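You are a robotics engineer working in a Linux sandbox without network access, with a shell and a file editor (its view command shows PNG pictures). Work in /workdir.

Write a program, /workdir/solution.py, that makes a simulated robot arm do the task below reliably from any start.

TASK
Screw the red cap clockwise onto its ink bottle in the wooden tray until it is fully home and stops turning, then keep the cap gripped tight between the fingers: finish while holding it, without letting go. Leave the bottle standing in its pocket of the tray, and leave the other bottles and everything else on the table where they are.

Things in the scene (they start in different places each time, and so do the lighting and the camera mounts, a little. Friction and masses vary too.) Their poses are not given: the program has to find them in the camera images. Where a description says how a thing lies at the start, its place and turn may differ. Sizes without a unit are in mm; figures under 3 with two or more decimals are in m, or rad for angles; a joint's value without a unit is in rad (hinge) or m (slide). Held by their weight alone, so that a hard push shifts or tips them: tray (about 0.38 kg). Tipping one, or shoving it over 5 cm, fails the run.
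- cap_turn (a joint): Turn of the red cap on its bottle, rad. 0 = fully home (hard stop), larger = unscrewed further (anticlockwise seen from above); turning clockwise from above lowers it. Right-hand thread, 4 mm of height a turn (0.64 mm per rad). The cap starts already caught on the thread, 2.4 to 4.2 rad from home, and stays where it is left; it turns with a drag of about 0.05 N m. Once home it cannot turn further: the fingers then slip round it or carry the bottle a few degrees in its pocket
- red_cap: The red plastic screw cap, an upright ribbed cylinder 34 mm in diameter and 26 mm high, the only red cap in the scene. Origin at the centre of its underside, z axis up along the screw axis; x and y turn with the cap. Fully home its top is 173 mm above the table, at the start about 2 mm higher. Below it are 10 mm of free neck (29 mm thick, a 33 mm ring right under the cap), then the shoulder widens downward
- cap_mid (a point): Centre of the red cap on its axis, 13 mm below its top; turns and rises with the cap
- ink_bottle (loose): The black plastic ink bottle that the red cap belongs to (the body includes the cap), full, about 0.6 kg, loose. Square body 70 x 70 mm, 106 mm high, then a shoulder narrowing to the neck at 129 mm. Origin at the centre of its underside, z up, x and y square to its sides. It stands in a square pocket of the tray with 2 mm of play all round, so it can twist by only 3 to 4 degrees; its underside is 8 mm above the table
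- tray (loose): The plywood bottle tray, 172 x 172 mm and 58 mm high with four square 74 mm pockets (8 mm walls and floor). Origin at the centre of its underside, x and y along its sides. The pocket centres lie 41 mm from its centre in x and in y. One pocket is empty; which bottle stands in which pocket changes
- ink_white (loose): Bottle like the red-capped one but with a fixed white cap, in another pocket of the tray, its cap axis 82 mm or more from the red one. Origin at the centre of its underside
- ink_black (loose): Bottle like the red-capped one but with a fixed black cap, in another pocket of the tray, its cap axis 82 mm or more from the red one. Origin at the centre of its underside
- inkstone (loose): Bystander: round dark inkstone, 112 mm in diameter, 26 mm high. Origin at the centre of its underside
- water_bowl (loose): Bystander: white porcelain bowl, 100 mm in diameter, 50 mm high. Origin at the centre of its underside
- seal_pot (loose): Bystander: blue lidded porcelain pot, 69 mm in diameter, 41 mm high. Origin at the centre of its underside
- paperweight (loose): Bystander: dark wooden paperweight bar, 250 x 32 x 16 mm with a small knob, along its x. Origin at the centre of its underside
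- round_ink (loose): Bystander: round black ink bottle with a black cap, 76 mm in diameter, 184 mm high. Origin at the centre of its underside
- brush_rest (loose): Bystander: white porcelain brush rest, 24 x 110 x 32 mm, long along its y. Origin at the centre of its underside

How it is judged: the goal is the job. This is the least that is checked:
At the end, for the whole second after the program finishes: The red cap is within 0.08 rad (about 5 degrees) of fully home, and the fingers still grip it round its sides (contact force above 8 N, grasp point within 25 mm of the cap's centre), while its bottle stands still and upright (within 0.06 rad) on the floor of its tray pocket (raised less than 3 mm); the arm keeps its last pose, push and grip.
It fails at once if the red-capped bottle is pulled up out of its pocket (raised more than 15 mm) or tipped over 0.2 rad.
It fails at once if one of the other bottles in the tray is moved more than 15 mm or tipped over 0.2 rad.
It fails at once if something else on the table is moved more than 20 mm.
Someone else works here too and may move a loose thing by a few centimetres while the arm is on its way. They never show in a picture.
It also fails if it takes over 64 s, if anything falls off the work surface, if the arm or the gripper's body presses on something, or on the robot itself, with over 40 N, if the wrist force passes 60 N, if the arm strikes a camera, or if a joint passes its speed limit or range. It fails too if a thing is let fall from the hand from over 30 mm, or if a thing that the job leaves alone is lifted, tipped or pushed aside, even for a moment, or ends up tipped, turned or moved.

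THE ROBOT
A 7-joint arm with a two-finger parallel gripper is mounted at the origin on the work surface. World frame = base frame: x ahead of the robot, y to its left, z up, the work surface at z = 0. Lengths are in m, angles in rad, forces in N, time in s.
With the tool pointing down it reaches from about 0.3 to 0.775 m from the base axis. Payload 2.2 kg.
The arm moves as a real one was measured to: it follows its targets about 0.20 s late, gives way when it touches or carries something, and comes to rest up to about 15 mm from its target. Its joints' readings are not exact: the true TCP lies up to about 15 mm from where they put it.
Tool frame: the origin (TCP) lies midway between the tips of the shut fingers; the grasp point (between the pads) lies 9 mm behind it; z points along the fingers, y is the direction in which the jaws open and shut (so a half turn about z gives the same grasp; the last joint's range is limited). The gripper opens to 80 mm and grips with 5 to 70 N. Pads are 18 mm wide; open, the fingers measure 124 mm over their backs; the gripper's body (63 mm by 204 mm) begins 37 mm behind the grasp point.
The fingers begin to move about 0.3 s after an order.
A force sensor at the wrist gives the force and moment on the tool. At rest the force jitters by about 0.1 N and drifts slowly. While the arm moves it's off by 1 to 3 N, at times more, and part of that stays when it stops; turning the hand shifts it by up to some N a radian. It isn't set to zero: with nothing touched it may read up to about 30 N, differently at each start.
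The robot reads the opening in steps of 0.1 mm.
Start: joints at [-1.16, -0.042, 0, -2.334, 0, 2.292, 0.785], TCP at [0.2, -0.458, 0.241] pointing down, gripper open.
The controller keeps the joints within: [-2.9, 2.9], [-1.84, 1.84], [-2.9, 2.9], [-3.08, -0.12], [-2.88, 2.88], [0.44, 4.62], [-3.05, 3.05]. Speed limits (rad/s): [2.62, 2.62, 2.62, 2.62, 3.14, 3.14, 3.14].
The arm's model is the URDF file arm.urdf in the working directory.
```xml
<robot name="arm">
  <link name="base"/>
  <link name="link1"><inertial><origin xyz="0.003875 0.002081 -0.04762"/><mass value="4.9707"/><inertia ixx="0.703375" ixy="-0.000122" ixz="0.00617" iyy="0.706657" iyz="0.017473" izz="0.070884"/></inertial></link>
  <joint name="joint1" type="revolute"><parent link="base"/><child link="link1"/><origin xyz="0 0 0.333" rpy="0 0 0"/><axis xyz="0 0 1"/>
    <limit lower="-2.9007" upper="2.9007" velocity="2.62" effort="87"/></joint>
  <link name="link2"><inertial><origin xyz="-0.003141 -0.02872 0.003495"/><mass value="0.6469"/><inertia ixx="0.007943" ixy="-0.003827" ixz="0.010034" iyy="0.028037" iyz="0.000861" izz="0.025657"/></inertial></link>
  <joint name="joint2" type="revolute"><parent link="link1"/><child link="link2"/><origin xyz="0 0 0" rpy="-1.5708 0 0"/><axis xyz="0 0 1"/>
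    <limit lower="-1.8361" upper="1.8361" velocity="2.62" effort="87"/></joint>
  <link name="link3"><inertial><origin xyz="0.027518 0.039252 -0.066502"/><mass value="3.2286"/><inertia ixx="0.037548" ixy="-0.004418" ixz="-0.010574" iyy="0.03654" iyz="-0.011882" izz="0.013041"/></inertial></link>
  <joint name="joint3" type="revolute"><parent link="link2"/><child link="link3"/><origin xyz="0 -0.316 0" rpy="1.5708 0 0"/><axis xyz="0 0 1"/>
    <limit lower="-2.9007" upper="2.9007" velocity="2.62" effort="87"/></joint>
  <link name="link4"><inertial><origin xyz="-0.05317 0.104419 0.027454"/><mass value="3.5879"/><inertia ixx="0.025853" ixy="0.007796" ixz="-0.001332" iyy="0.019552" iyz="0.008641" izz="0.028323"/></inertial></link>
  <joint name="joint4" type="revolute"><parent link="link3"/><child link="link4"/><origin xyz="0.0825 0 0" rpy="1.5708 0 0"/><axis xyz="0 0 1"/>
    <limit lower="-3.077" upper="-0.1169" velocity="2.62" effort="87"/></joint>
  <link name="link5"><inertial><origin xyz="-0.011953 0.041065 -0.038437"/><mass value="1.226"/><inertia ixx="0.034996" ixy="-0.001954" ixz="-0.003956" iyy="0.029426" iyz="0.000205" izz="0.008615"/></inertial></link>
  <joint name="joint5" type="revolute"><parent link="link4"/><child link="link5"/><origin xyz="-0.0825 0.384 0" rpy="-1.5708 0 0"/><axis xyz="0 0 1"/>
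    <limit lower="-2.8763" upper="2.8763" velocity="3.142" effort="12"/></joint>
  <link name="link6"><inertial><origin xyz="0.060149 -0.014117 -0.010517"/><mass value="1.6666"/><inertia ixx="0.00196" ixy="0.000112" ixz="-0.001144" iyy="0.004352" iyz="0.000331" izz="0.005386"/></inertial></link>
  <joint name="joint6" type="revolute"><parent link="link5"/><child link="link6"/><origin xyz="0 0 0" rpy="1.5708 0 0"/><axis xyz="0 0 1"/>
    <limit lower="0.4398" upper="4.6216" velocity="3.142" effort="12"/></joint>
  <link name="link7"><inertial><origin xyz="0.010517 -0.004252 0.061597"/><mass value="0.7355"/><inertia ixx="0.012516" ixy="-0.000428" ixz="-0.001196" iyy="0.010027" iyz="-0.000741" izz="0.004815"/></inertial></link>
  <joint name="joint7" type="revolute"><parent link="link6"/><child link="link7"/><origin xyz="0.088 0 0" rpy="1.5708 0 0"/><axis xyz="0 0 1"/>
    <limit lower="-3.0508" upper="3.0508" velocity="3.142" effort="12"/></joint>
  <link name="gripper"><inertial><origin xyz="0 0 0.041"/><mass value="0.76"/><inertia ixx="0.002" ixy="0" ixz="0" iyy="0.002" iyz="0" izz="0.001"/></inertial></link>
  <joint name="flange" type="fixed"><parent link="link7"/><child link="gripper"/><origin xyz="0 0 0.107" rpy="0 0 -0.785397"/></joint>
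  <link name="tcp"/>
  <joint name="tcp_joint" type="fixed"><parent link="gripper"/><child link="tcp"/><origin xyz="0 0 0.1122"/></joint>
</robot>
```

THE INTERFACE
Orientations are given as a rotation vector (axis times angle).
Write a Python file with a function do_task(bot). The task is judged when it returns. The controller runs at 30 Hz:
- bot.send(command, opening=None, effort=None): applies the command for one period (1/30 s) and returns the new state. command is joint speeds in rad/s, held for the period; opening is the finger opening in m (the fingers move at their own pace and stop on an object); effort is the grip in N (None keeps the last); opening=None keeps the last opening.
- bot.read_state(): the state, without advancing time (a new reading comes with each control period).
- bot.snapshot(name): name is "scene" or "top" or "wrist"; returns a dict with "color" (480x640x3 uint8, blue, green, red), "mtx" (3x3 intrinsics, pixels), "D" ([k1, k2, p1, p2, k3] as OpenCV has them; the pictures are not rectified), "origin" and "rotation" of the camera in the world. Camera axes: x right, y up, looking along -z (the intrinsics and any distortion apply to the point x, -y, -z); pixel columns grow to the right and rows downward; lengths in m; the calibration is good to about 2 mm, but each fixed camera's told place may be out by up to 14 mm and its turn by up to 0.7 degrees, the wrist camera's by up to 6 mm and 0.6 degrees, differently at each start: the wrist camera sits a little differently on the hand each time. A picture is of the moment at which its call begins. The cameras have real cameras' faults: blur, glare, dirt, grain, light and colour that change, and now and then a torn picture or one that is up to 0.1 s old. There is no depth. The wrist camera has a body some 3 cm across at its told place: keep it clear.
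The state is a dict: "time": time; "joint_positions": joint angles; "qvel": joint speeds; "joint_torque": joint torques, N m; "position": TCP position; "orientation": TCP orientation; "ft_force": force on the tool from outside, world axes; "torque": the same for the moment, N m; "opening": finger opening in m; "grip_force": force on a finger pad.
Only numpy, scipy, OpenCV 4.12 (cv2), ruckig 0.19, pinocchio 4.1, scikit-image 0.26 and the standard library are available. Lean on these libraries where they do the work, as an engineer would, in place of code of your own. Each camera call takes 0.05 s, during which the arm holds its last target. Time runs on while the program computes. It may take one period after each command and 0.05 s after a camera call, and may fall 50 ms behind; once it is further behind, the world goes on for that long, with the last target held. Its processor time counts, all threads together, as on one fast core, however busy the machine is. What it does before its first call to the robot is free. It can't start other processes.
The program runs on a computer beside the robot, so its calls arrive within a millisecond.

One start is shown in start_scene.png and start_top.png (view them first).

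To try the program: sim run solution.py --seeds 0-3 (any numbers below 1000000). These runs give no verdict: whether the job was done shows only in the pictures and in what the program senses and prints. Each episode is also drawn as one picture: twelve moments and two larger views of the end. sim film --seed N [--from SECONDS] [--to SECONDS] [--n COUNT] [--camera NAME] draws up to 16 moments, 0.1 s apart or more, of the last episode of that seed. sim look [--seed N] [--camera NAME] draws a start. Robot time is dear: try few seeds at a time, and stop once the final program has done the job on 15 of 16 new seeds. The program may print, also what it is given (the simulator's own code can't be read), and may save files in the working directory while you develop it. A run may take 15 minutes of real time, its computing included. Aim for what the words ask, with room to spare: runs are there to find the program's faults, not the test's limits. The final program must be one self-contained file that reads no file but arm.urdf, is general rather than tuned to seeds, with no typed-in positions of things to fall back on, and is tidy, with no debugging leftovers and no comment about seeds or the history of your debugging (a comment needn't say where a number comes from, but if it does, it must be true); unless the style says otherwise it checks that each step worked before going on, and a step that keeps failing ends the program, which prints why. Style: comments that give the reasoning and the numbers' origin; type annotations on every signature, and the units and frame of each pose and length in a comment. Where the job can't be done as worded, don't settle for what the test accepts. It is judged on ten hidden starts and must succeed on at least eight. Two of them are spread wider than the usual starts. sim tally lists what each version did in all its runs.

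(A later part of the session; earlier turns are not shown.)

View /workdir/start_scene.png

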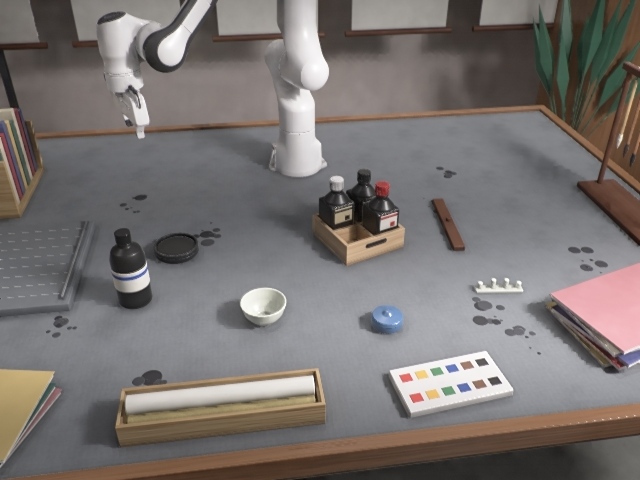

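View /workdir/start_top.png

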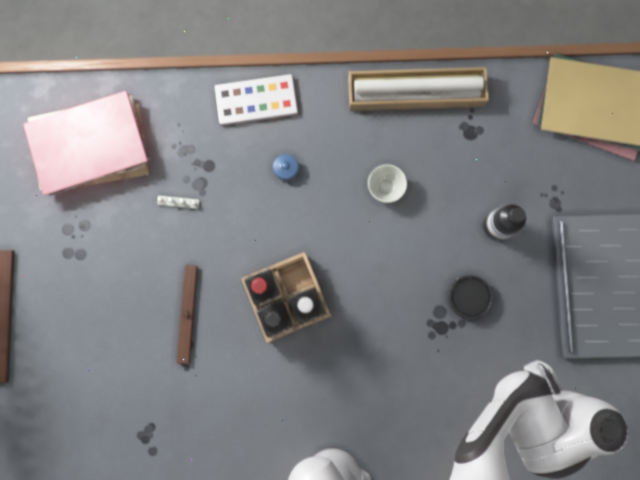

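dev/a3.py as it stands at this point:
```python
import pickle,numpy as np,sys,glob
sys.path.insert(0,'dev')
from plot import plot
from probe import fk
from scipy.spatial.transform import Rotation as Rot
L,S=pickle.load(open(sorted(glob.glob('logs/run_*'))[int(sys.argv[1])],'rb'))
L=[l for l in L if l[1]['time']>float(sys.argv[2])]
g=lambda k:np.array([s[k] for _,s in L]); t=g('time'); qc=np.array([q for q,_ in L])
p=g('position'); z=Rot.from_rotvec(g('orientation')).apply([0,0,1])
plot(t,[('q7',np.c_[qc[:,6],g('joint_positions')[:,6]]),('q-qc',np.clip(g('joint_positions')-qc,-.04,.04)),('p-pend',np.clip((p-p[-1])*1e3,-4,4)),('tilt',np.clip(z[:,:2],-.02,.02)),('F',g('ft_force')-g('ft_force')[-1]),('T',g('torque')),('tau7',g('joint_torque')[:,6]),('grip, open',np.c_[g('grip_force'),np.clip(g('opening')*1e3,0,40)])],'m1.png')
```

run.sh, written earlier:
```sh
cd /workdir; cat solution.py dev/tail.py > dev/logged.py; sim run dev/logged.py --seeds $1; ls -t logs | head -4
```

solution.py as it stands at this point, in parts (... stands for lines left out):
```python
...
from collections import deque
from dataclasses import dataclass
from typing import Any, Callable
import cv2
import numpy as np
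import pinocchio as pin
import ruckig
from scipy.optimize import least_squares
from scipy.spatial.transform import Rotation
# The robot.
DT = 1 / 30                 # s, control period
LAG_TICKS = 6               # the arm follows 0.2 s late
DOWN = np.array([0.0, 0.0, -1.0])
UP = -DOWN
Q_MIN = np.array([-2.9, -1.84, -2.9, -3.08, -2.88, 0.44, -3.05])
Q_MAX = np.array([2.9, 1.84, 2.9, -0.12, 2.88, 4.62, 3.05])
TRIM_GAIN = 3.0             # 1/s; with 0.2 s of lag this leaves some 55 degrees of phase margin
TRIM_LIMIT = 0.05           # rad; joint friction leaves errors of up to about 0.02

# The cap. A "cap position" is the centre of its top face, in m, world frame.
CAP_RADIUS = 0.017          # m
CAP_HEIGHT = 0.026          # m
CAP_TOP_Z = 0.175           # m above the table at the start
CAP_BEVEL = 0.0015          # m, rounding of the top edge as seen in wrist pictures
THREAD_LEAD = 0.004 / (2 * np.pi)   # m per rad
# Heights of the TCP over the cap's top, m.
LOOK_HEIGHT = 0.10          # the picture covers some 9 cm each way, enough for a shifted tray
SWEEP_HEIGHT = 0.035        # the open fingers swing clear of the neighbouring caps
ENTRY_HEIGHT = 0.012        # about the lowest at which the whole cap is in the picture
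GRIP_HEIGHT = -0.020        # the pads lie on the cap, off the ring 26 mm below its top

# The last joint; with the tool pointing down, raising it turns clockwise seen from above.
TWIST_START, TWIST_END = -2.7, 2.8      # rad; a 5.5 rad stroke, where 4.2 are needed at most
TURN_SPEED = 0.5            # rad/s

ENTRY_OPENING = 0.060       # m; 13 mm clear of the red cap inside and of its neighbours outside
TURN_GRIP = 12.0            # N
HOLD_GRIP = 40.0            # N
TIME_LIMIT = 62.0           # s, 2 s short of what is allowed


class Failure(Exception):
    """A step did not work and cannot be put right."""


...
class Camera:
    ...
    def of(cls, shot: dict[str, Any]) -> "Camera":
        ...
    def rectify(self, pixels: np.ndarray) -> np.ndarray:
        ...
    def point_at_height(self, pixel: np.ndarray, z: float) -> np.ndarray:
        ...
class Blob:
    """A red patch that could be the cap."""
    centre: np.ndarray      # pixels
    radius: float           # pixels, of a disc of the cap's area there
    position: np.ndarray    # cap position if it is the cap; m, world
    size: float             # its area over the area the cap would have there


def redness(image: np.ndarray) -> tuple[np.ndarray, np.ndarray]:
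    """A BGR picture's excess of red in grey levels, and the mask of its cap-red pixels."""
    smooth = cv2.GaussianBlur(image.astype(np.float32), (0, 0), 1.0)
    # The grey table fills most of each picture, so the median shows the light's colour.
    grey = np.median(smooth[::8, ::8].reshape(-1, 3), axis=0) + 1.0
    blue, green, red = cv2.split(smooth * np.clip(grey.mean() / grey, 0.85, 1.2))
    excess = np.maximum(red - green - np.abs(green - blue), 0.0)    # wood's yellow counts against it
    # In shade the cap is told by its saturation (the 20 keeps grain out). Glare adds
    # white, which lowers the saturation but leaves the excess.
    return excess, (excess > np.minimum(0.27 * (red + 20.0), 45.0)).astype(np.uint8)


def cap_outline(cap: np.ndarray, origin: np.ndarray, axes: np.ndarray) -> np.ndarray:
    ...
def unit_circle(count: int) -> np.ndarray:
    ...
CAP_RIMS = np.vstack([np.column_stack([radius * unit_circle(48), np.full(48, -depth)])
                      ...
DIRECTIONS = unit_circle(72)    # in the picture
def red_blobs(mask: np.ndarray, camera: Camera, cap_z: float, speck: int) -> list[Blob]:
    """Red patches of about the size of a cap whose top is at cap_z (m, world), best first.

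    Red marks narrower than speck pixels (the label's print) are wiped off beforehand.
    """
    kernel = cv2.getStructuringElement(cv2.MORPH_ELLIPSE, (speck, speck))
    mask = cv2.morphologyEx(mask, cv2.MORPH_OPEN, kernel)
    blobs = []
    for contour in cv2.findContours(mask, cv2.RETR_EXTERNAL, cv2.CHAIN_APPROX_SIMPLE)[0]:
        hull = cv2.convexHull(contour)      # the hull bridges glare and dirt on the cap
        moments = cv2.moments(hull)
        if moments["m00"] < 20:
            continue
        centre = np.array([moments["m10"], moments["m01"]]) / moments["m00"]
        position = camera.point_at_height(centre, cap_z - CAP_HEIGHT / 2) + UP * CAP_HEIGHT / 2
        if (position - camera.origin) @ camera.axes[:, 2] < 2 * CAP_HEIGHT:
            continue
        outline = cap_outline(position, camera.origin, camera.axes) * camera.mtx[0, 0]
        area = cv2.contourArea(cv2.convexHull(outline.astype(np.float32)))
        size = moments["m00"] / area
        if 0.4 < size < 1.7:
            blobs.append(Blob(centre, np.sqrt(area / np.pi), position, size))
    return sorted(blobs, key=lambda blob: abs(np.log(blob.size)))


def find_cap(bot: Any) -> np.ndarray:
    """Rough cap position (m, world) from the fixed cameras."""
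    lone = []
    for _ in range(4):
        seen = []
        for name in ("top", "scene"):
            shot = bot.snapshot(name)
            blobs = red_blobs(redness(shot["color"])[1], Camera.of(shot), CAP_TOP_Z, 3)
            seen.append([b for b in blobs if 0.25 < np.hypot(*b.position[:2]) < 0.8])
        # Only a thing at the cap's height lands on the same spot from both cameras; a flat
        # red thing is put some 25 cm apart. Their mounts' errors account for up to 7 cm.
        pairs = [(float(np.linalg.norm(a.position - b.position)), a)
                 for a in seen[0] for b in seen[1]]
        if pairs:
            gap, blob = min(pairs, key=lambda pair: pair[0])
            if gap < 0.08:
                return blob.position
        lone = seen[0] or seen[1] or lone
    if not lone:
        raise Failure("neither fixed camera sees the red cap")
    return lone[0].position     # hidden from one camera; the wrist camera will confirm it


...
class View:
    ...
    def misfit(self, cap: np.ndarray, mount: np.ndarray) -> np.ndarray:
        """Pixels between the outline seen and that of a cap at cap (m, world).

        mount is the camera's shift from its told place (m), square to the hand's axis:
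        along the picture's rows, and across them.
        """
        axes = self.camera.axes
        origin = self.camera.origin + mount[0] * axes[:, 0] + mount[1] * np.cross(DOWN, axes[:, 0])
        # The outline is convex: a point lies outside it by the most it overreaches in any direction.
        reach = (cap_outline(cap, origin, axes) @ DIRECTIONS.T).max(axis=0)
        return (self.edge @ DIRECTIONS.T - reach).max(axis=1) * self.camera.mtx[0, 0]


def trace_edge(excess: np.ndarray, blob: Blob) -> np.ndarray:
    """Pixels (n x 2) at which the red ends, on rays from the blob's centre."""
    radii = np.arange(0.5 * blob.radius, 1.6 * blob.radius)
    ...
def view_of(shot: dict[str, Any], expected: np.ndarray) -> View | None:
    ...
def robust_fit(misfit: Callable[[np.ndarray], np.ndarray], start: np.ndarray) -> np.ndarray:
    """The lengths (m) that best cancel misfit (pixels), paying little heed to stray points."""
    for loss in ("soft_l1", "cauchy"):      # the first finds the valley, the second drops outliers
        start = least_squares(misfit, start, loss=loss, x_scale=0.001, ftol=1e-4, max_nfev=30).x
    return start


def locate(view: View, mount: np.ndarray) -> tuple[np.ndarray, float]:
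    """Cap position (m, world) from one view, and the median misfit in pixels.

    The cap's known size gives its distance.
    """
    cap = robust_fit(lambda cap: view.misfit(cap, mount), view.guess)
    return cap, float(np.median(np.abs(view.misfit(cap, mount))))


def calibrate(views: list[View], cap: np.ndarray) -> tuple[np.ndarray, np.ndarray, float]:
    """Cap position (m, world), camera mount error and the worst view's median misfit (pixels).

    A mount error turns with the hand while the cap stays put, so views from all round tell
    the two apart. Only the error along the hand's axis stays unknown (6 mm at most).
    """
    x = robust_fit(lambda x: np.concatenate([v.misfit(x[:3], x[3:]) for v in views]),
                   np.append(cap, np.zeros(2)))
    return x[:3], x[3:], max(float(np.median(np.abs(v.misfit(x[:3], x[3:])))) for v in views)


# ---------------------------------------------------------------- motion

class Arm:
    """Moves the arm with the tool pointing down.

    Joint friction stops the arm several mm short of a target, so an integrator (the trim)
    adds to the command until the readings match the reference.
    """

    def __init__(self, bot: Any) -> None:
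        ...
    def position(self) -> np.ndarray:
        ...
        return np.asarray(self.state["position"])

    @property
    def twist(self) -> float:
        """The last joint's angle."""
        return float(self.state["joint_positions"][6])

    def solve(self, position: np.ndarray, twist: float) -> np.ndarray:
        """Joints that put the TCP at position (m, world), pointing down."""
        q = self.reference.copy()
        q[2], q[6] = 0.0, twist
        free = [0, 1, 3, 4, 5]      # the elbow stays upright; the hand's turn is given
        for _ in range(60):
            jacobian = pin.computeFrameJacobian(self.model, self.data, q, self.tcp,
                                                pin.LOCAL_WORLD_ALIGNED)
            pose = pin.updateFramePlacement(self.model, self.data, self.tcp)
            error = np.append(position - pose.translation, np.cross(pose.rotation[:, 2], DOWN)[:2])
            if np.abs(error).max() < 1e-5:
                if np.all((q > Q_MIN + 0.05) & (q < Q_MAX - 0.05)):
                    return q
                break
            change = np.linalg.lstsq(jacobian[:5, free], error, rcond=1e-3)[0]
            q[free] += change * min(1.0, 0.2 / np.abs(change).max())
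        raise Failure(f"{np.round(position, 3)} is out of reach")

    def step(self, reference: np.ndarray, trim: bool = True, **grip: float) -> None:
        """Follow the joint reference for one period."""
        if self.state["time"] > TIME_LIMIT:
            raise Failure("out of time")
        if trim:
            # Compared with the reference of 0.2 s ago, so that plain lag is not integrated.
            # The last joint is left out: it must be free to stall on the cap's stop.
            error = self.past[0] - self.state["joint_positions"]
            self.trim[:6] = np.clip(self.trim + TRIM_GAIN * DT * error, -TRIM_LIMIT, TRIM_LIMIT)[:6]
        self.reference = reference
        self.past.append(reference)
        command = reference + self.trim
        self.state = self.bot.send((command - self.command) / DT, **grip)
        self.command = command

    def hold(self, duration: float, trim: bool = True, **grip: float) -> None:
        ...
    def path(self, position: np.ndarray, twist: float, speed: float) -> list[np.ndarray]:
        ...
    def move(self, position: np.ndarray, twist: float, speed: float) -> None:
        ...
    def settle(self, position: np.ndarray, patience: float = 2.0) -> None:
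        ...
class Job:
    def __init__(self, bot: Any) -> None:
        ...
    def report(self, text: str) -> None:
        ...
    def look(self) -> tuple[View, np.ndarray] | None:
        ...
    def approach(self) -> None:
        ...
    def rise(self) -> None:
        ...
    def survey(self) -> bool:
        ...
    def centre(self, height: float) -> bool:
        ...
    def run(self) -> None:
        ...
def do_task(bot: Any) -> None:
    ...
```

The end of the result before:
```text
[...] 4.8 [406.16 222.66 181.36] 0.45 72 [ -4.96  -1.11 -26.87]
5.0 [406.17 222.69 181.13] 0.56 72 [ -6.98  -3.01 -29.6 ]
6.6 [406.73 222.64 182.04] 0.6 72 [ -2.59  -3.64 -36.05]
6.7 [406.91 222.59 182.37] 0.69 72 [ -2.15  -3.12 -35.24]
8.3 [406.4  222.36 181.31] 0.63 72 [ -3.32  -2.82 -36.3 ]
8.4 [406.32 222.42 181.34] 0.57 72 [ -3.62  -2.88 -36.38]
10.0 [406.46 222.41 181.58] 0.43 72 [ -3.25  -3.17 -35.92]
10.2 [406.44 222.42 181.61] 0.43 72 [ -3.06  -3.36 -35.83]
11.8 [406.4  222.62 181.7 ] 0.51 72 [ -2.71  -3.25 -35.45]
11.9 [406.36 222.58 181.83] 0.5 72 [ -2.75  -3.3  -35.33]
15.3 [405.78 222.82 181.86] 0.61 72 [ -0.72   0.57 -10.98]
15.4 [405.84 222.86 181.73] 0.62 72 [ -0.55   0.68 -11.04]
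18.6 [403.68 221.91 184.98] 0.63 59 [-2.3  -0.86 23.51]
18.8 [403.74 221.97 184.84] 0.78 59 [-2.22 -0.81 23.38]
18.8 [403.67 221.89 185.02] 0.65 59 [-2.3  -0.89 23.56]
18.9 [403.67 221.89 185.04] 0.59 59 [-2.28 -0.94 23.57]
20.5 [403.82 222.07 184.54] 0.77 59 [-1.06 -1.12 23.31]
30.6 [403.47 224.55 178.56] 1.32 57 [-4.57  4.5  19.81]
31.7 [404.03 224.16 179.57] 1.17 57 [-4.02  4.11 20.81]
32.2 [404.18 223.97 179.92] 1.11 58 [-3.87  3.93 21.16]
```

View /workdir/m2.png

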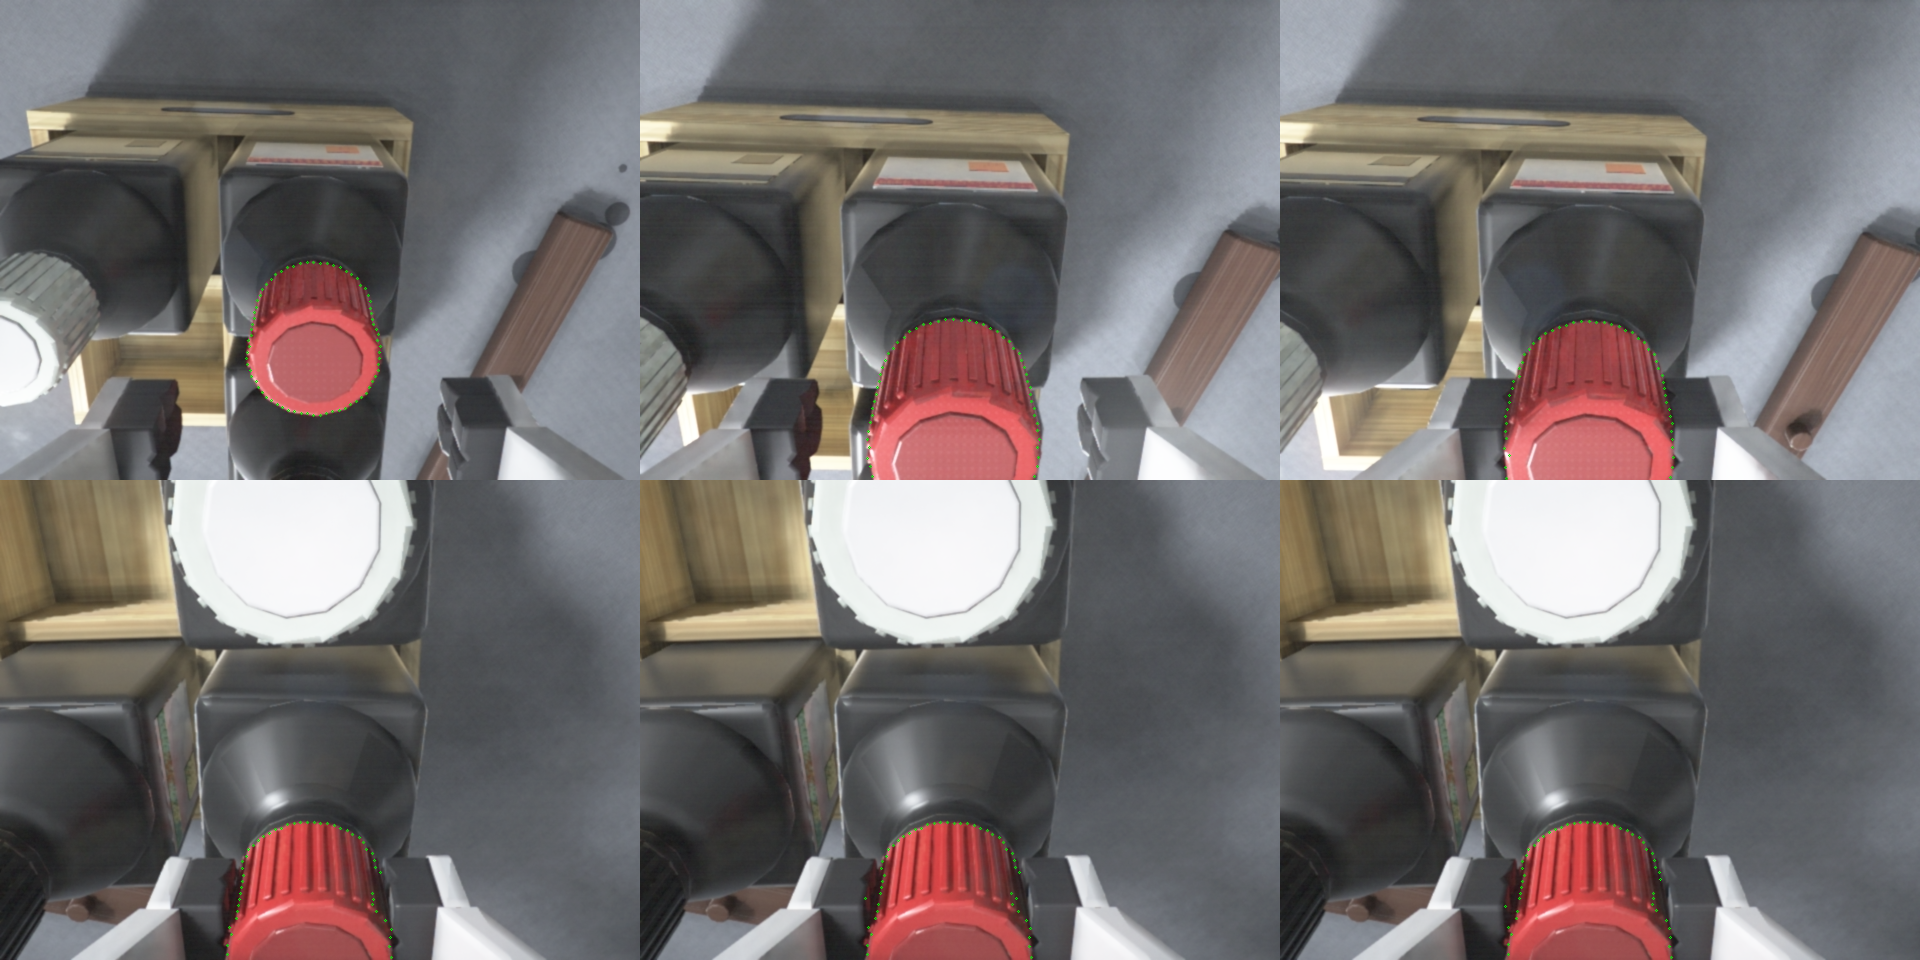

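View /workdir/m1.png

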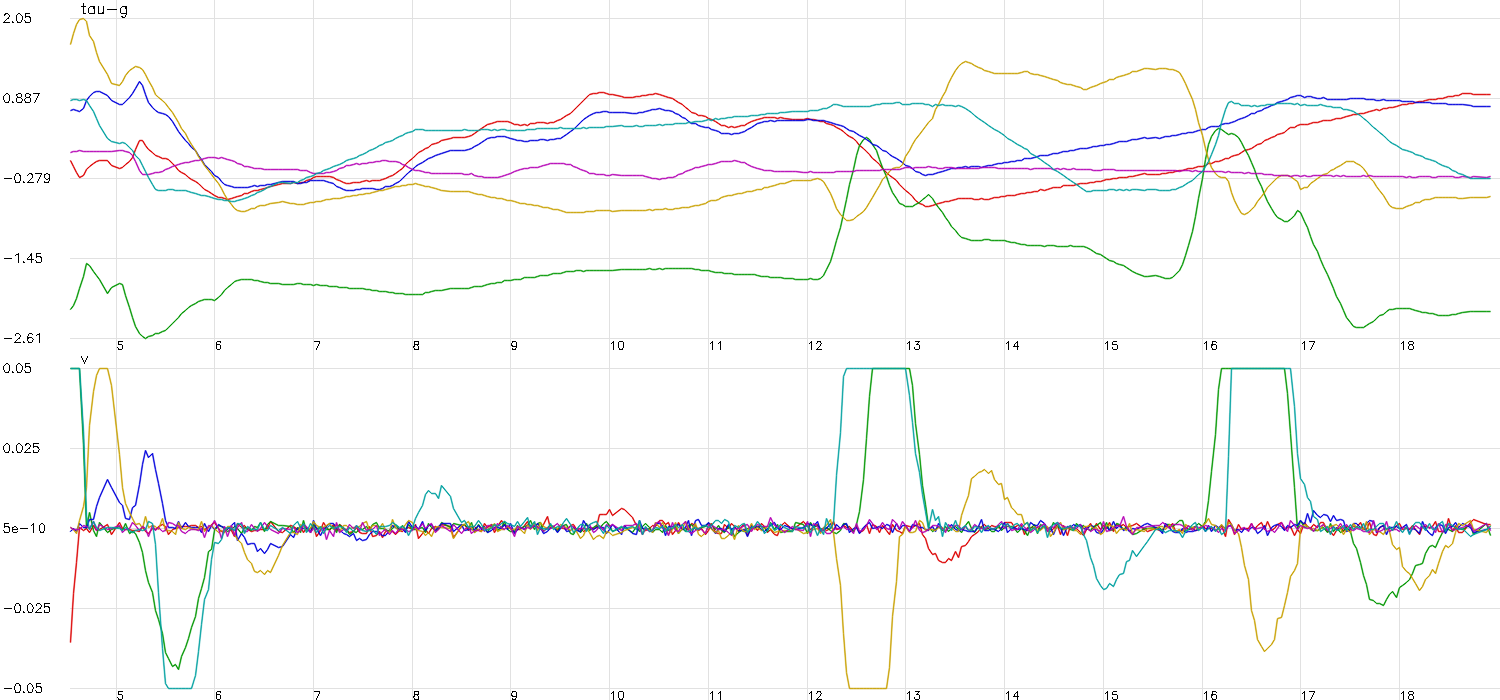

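```bash
cd /workdir; cat > dev/ed3.py <<'E'
s=open('solution.py').read()
a=s.index('def locate'); b=s.index('def calibrate')
s=s[:a]+'''def locate(view: View, mount: np.ndarray, z: float | None) -> np.ndarray:
    """Cap position (m, world) from one view, at height z (m, world) if that is known.

    Otherwise the cap's size in the picture gives its distance.
    """
    if z is None:
        return robust_fit(lambda cap: view.misfit(cap, mount), view.guess)
    return np.append(robust_fit(lambda xy: view.misfit(np.append(xy, z), mount), view.guess[:2]), z)


'''+s[b:]
s=s.replace('''max(float(np.median(np.abs(v.misfit(x[:3], x[3:])))) for v in views)''','max(v.typical_misfit(x[:3], x[3:]) for v in views)')
s=s.replace('''.max(axis=1) * self.camera.mtx[0, 0]
''','''.max(axis=1) * self.camera.mtx[0, 0]

    def typical_misfit(self, cap: np.ndarray, mount: np.ndarray) -> float:
        """The median size of the misfit, pixels."""
        return float(np.median(np.abs(self.misfit(cap, mount))))
''')
s=s.replace('''        lone = seen[0] or seen[1] or lone
''','''        lone += seen[0] + seen[1]
''').replace('''    return lone[0].position     # hidden from one camera; the wrist camera will confirm it''','''    # Hidden from one camera: take the likeliest patch, the wrist camera will check it.
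    return min(lone, key=size_error).position''').replace("key=lambda blob: abs(np.log(blob.size)))","key=size_error)")
s=s.replace('''def redness(''','''def size_error(blob: Blob) -> float:
    return abs(np.log(blob.size))


def redness(''',1)
a=s.index('    def step(self'); 
s=s[:a]+'''    def step(self, reference: np.ndarray, goal: np.ndarray | None, **grip: float) -> None:
        """Command the joint reference for one period, and trim towards the joints goal, if any."""
        if self.state["time"] > TIME_LIMIT:
            raise Failure("out of time")
        if goal is not None:
            # The last joint is left out: it must be free to stall on the cap's stop.
            error = (goal - self.state["joint_positions"])[:6]
            self.trim[:6] = np.clip(self.trim[:6] + TRIM_GAIN * DT * error, -TRIM_LIMIT, TRIM_LIMIT)
        self.reference = reference
        self.past.append(reference)
        command = reference + self.trim
        self.state = self.bot.send((command - self.command) / DT, **grip)
        self.command = command

    def track(self, reference: np.ndarray) -> None:
        """One trimmed period. The goal is the reference of 0.2 s ago, so lag is not integrated."""
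        self.step(reference, self.past[0])

    def hold(self, duration: float, **grip: float) -> list[dict[str, Any]]:
        """Keep the command as it is; returns the states met."""
        states = []
        for _ in range(round(duration / DT)):
            self.step(self.reference, None, **grip)
            states.append(self.state)
        return states

    def move(self, position: np.ndarray, twist: float, speed: float) -> list[dict[str, Any]]:
        """A quick, untrimmed joint move (speed in rad/s) to a TCP position (m, world).

        Returns the states met, up to the arm's coming to rest.
        """
        states = []
        limits = np.array([speed] * 6 + [2.0])      # the last joint may do 3.14 rad/s
        for q in profile(self.reference, self.solve(position, twist), limits):
            self.step(q, None)
            states.append(self.state)
        return states + self.hold(0.4)

    def glide(self, position: np.ndarray) -> bool:
        """A slow, straight, trimmed move to a TCP position (m, world); False if it met something."""
        rest = mean_of(self.hold(0.1), "ft_force")
        start = self.pose(self.reference).translation.copy()
        points = profile(start, position, np.full(3, GLIDE_SPEED))
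        close = 0
        for point in points + [position] * round(2.5 / DT):     # up to 2.5 s more to settle
            self.track(self.solve(point, self.reference[6]))
            if np.linalg.norm(self.state["ft_force"] - rest) > BUMP_FORCE:
                return False
            error = np.abs(self.position - position)
            close = close + 1 if np.all(error < [0.0005, 0.0005, 0.0015]) else 0
            if close > LAG_TICKS:
                break
        self.hold(0.2)
        return True


# ---------------------------------------------------------------- the job

class Job:
    """The steps of the task. One that returns False has said why and may be tried again."""

    def __init__(self, bot: Any) -> None:
        self.bot = bot
        self.arm = Arm(bot)
        self.cap = np.zeros(3)          # cap position; m, world
        self.mount = np.zeros(2)        # wrist camera's shift; m, see View.misfit
        self.idle_moment = np.poly1d([0.0])     # N m about world z that the empty hand reads, by twist
        self.idle_lift = 0.0            # N along world z that the empty hand reads

    def report(self, text: str) -> None:
        print(f"{self.arm.state['time']:5.1f} s  {text}")

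    def setback(self, text: str) -> bool:
        self.report(text)
        return False

    def look(self, z: float | None = None) -> tuple[View, np.ndarray] | None:
        """A wrist view of the cap and its position (m, world); z as for locate.

        A torn or stale picture is told by its not agreeing with another one.
        """
        found = []
        for _ in range(5):
            view = view_of(self.bot.snapshot("wrist"), self.cap)
            if view is not None:
                cap = locate(view, self.mount, z)
                if view.typical_misfit(cap, self.mount) < MISFIT_LIMIT:
                    for other in found:
                        if np.linalg.norm((cap - other)[:2]) < 0.001:
                            return view, (cap + other) / 2
                    found.append(cap)
            self.arm.hold(2 * DT)
        return None

    def rise(self) -> None:
        """Go straight up to the height at which the hand clears everything."""
        above = np.append(self.arm.position[:2], CAP_TOP_Z + LOOK_HEIGHT)
        self.arm.move(above, self.arm.reference[6], 0.6)

    def approach(self) -> bool:
        """Bring the hand high over the cap and find the cap with the wrist camera."""
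        self.rise()
        self.arm.move(self.cap + UP * LOOK_HEIGHT, TWIST_END, 1.0)
        seen = self.look()
        if seen is None:
            self.cap = find_cap(self.bot)
            return self.setback("the wrist camera does not see the cap; asked the fixed ones again")
        self.cap = seen[1]
        self.report(f"cap found at {np.round(self.cap, 3)} m")
        return True

    def survey(self) -> bool:
        """Calibrate camera and moment sensor while winding the hand back for the stroke."""
        views, states = [], []
        for twist in np.linspace(TWIST_END, TWIST_START, 5):
            states += self.arm.move(self.cap + UP * SWEEP_HEIGHT, twist, 0.4)
            seen = self.look()
            if seen is not None:
                views.append(seen[0])
        if len(views) < 4:
            return self.setback("too few good views of the cap")
        cap, mount, misfit = calibrate(views, self.cap)
        if misfit > MISFIT_LIMIT:
            return self.setback(f"the views of the cap disagree by {misfit:.1f} px: it was moved")
        self.cap, self.mount = cap, mount
        # The sensor's zero swings by some 0.3 N m over the stroke, smoothly and repeatably.
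        self.idle_moment = np.poly1d(np.polyfit([s["joint_positions"][6] for s in states],
                                                [s["torque"][2] for s in states], 6))
        self.report(f"cap at {np.round(cap, 4)} m, camera {np.round(mount * 1000, 1)} mm off "
                    f"its told place, misfit {misfit:.1f} px")
        return True

    def centre(self, height: float, leeway: float) -> bool:
        """Put the hand's axis on the cap's, with the TCP height (m) over the cap's top.

        leeway (m) is the largest sideways correction that is safe at that height.
        """
        for limit in (0.001, 0.0015, 0.002):    # m; the bottle has 2 mm of play in its pocket
            if not self.arm.glide(self.cap + UP * height):
                return self.setback("the hand touched something on the way down")
            seen = self.look(self.cap[2])
            if seen is None:
                return self.setback("lost sight of the cap")
            self.cap = seen[1]
            offset = float(np.linalg.norm((self.cap - self.arm.position)[:2]))
            self.report(f"{height * 1000:+.0f} mm from the cap's top, {offset * 1000:.1f} mm off its axis")
            if offset < limit:
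                return True
            if offset > leeway:
                return self.setback("the cap was moved")
        return self.setback("the hand does not settle on the cap's axis")

    def holds_cap(self, effort: float) -> bool:
        """Whether the fingers press with effort (N) on something as thick as the cap."""
        state = self.arm.state
        return abs(state["opening"] - 2 * CAP_RADIUS) < 0.003 and state["grip_force"] > 0.7 * effort

    def grip(self) -> bool:
        self.idle_lift = float(mean_of(self.arm.hold(0.2), "ft_force")[2])
        self.arm.hold(1.0, opening=0.0, effort=TURN_GRIP)
        if not self.holds_cap(TURN_GRIP):
            return self.setback(f"the fingers shut to {self.arm.state['opening'] * 1000:.1f} mm, not on the cap")
        return True

    def pressing(self) -> float:
        """How hard the hand presses down on the cap, N; negative if it carries the bottle."""
        return float(self.arm.state["ft_force"][2]) - self.idle_lift

    def press_step(self, reference: np.ndarray) -> None:
        """One period in which the trim keeps the hand on the cap's axis and pressing lightly."""
        z = self.arm.position[2] - PRESS_GAIN * (PRESS_FORCE - self.pressing())
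        self.arm.step(reference, self.arm.solve(np.append(self.cap[:2], z), reference[6]))

    def turn(self) -> bool:
        """Turn clockwise until the cap stops.

        Left alone, joint friction would hold the hand up and the thread would lift the
        bottle, so the hand follows the thread down and keeps a light push on it.
        """
        arm = self.arm
        start = arm.pose(arm.reference).translation.copy()
        moments = deque(maxlen=round(STOP_ANGLE / TURN_SPEED / DT))
        for twist in np.arange(TWIST_START, TWIST_END, TURN_SPEED * DT):
            self.press_step(arm.solve(start + DOWN * THREAD_LEAD * (twist - TWIST_START), twist))
            if not self.holds_cap(TURN_GRIP):
                return self.setback("the cap slipped from the fingers")
            moments.append(arm.state["torque"][2] - self.idle_moment(arm.twist))
            # Slipping pads chatter, so a fifth of the readings may fall short.
            if len(moments) == moments.maxlen and np.quantile(moments, 0.2) > STOP_MOMENT:
                self.report(f"the cap stopped after about {arm.twist - TWIST_START - STOP_ANGLE:.2f} rad, "
                            f"resisting with {np.median(moments):.2f} N m")
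                return True
        return self.setback("no stop was felt in a whole stroke")

    def clamp(self) -> bool:
        """Take the twist off the wrist, so that the tray is not strained, and grip tight."""
        arm = self.arm
        arm.hold(0.4)
        relaxed = np.append(arm.reference[:6], arm.twist)
        for _ in range(round(3.0 / DT)):
            self.press_step(relaxed)
            if self.pressing() > 0.0:       # the pocket's floor bears the whole bottle
                break
        arm.hold(1.0, effort=HOLD_GRIP)
        if not self.holds_cap(HOLD_GRIP):
            return self.setback("the tight grip did not take")
        if self.pressing() < -3.0:          # N, half the bottle's weight
            return self.setback("the bottle hangs from the hand")
        self.report(f"cap home and held with {arm.state['grip_force']:.0f} N, "
                    f"pressing down with {self.pressing():.1f} N")
        return True

    def run(self) -> None:
        self.cap = find_cap(self.bot)
        self.arm.hold(DT, opening=OPENING, effort=TURN_GRIP)
        for _ in range(4):
            if (self.approach() and self.survey()
                    and self.centre(ENTRY_HEIGHT, 0.05) and self.centre(GRIP_HEIGHT, 0.008)
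                    and self.grip() and self.turn() and self.clamp()):
                return
            self.arm.hold(0.8, opening=OPENING, effort=TURN_GRIP)
        raise Failure("four tries did not get the cap home, for the reasons above")


def do_task(bot: Any) -> None:
    try:
        Job(bot).run()
    except Failure as failure:
        print(f"gave up: {failure}")
'''
s=s.replace('''class Arm:''','''def profile(start: np.ndarray, end: np.ndarray, speed: np.ndarray) -> list[np.ndarray]:
    """A smooth straight path from rest to rest, a point a period; speed limits each coordinate."""
    plan = ruckig.InputParameter(len(start))
    plan.current_position = start.tolist()
    plan.target_position = end.tolist()
    plan.max_velocity = speed.tolist()
    plan.max_acceleration = (3 * speed).tolist()
    plan.max_jerk = (20 * speed).tolist()
    plan.synchronization = ruckig.Synchronization.Phase
    path = ruckig.Trajectory(len(start))
    ruckig.Ruckig(len(start)).calculate(plan, path)
    times = np.minimum(np.arange(DT, path.duration + DT, DT), path.duration)
    return [np.array(path.at_time(t)[0]) for t in times]


def mean_of(states: list[dict[str, Any]], key: str) -> np.ndarray:
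    return np.mean([state[key] for state in states], axis=0)


class Arm:''')
s=s.replace('''    def solve(self''','''    def pose(self, q: np.ndarray) -> pin.SE3:
        """The tool frame at joints q; m, world."""
        pin.framesForwardKinematics(self.model, self.data, q)
        return self.data.oMf[self.tcp].copy()

    def solve(self''').replace("pose = pin.updateFramePlacement(self.model, self.data, self.tcp)","pose = self.pose(q)").replace(".translation.copy()",".translation")
s=s.replace("TRIM_GAIN = 3.0             # 1/s; with 0.2 s of lag this leaves some 55 degrees of phase margin","TRIM_GAIN = 2.0             # 1/s; with 0.2 s of lag this leaves some 65 degrees of phase margin")
s=s.replace('''up to about 0.02
''','''up to about 0.03
GLIDE_SPEED = 0.012         # m/s, slow enough for the trim to keep up
BUMP_FORCE = 6.0            # N, twice the sensor's error in motion
''')
s=s.replace("-2.7, 2.8      # rad; a 5.5","-2.7, 2.7      # rad; a 5.4")
a=s.index('ENTRY_OPENING ='); b=s.index('TIME_LIMIT =')
s=s[:a]+'''STOP_MOMENT = 0.13          # N m, between the thread's drag (0.05) and the pads' slip (about 0.35)
STOP_ANGLE = 0.25           # rad the moment must last; twice the bottle's play from wall to wall
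PRESS_FORCE = 2.0           # N, keeps the bottle on the pocket's floor
PRESS_GAIN = 0.0005         # m/N; against the arm's roughly 1 N/mm the push settles in about 1 s

OPENING = 0.060             # m; 13 mm clear of the red cap inside and of its neighbours outside
TURN_GRIP = 12.0            # N; slips at about 0.35 N m, too little to turn the 2.2 kg loaded tray
HOLD_GRIP = 40.0            # N
MISFIT_LIMIT = 3.0          # pixels, about 1 mm at the cap; good views fit to under 1
'''+s[b:]
open('solution.py','w').write(s)
E
python3 dev/ed3.py; bash dev/run.sh 2-3; python3 dev/a3.py -1 9; cp m1.png m2.png; python3 dev/a3.py -2 9
```

View /workdir/m1.png

View /workdir/m2.png

```text
seed 2: ran (64.03 s, 0.06 s of it while the program computed)
  peaks (forces smoothed over 0.04 s; joint_speed as a share of its limit): {'wrist_N': 2.25, 'joint_speed': 0.64}
  printed:
      3.1 s  cap found at [ 0.494 -0.159  0.18 ] m
     11.6 s  cap at [ 0.4922 -0.1642  0.1807] m, camera [-2.6 -5.5] mm off its told place, misfit 0.7 px
     14.4 s  +12 mm from the cap's top, 0.6 mm off its axis
     18.5 s  lost sight of the cap
     24.4 s  cap found at [ 0.493 -0.165  0.18 ] m
     32.8 s  cap at [ 0.4922 -0.1642  0.1805] m, camera [-2.7 -5.6] mm off its told place, misfit 1.0 px
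     36.4 s  +12 mm from the cap's top, 0.9 mm off its axis
     40.5 s  lost sight of the cap
     46.4 s  cap found at [ 0.493 -0.165  0.18 ] m
     54.8 s  cap at [ 0.4922 -0.1642  0.1803] m, camera [-2.6 -5.7] mm off its told place, misfit 0.7 px
     57.6 s  +12 mm from the cap's top, 1.0 mm off its axis
     61.6 s  -20 mm from the cap's top, 0.4 mm off its axis
    gave up: out of time
seed 3: ran (30.82 s)
  peaks (forces smoothed over 0.04 s; joint_speed as a share of its limit): {'wrist_N': 4.86, 'joint_speed': 0.64}
  printed:
      3.1 s  cap found at [ 0.447 -0.125  0.184] m
     11.6 s  cap at [ 0.4478 -0.1245  0.1829] m, camera [-1.8 -0.4] mm off its told place, misfit 0.8 px
     14.6 s  +12 mm from the cap's top, 0.8 mm off its axis
     18.2 s  -20 mm from the cap's top, 0.9 mm off its axis
     27.4 s  the cap stopped after about 3.60 rad, resisting with 0.34 N m
     28.9 s  cap home and held with 40 N, pressing down with 2.8 N
seed 2 drawn, picture: /workdir/pics/film_4_2.png
seed 3 drawn, picture: /workdir/pics/film_4_3.png
2 run
run_1799215589020.pkl
run_1799215561852.pkl
run_1799215416117.pkl
probe.pkl
```

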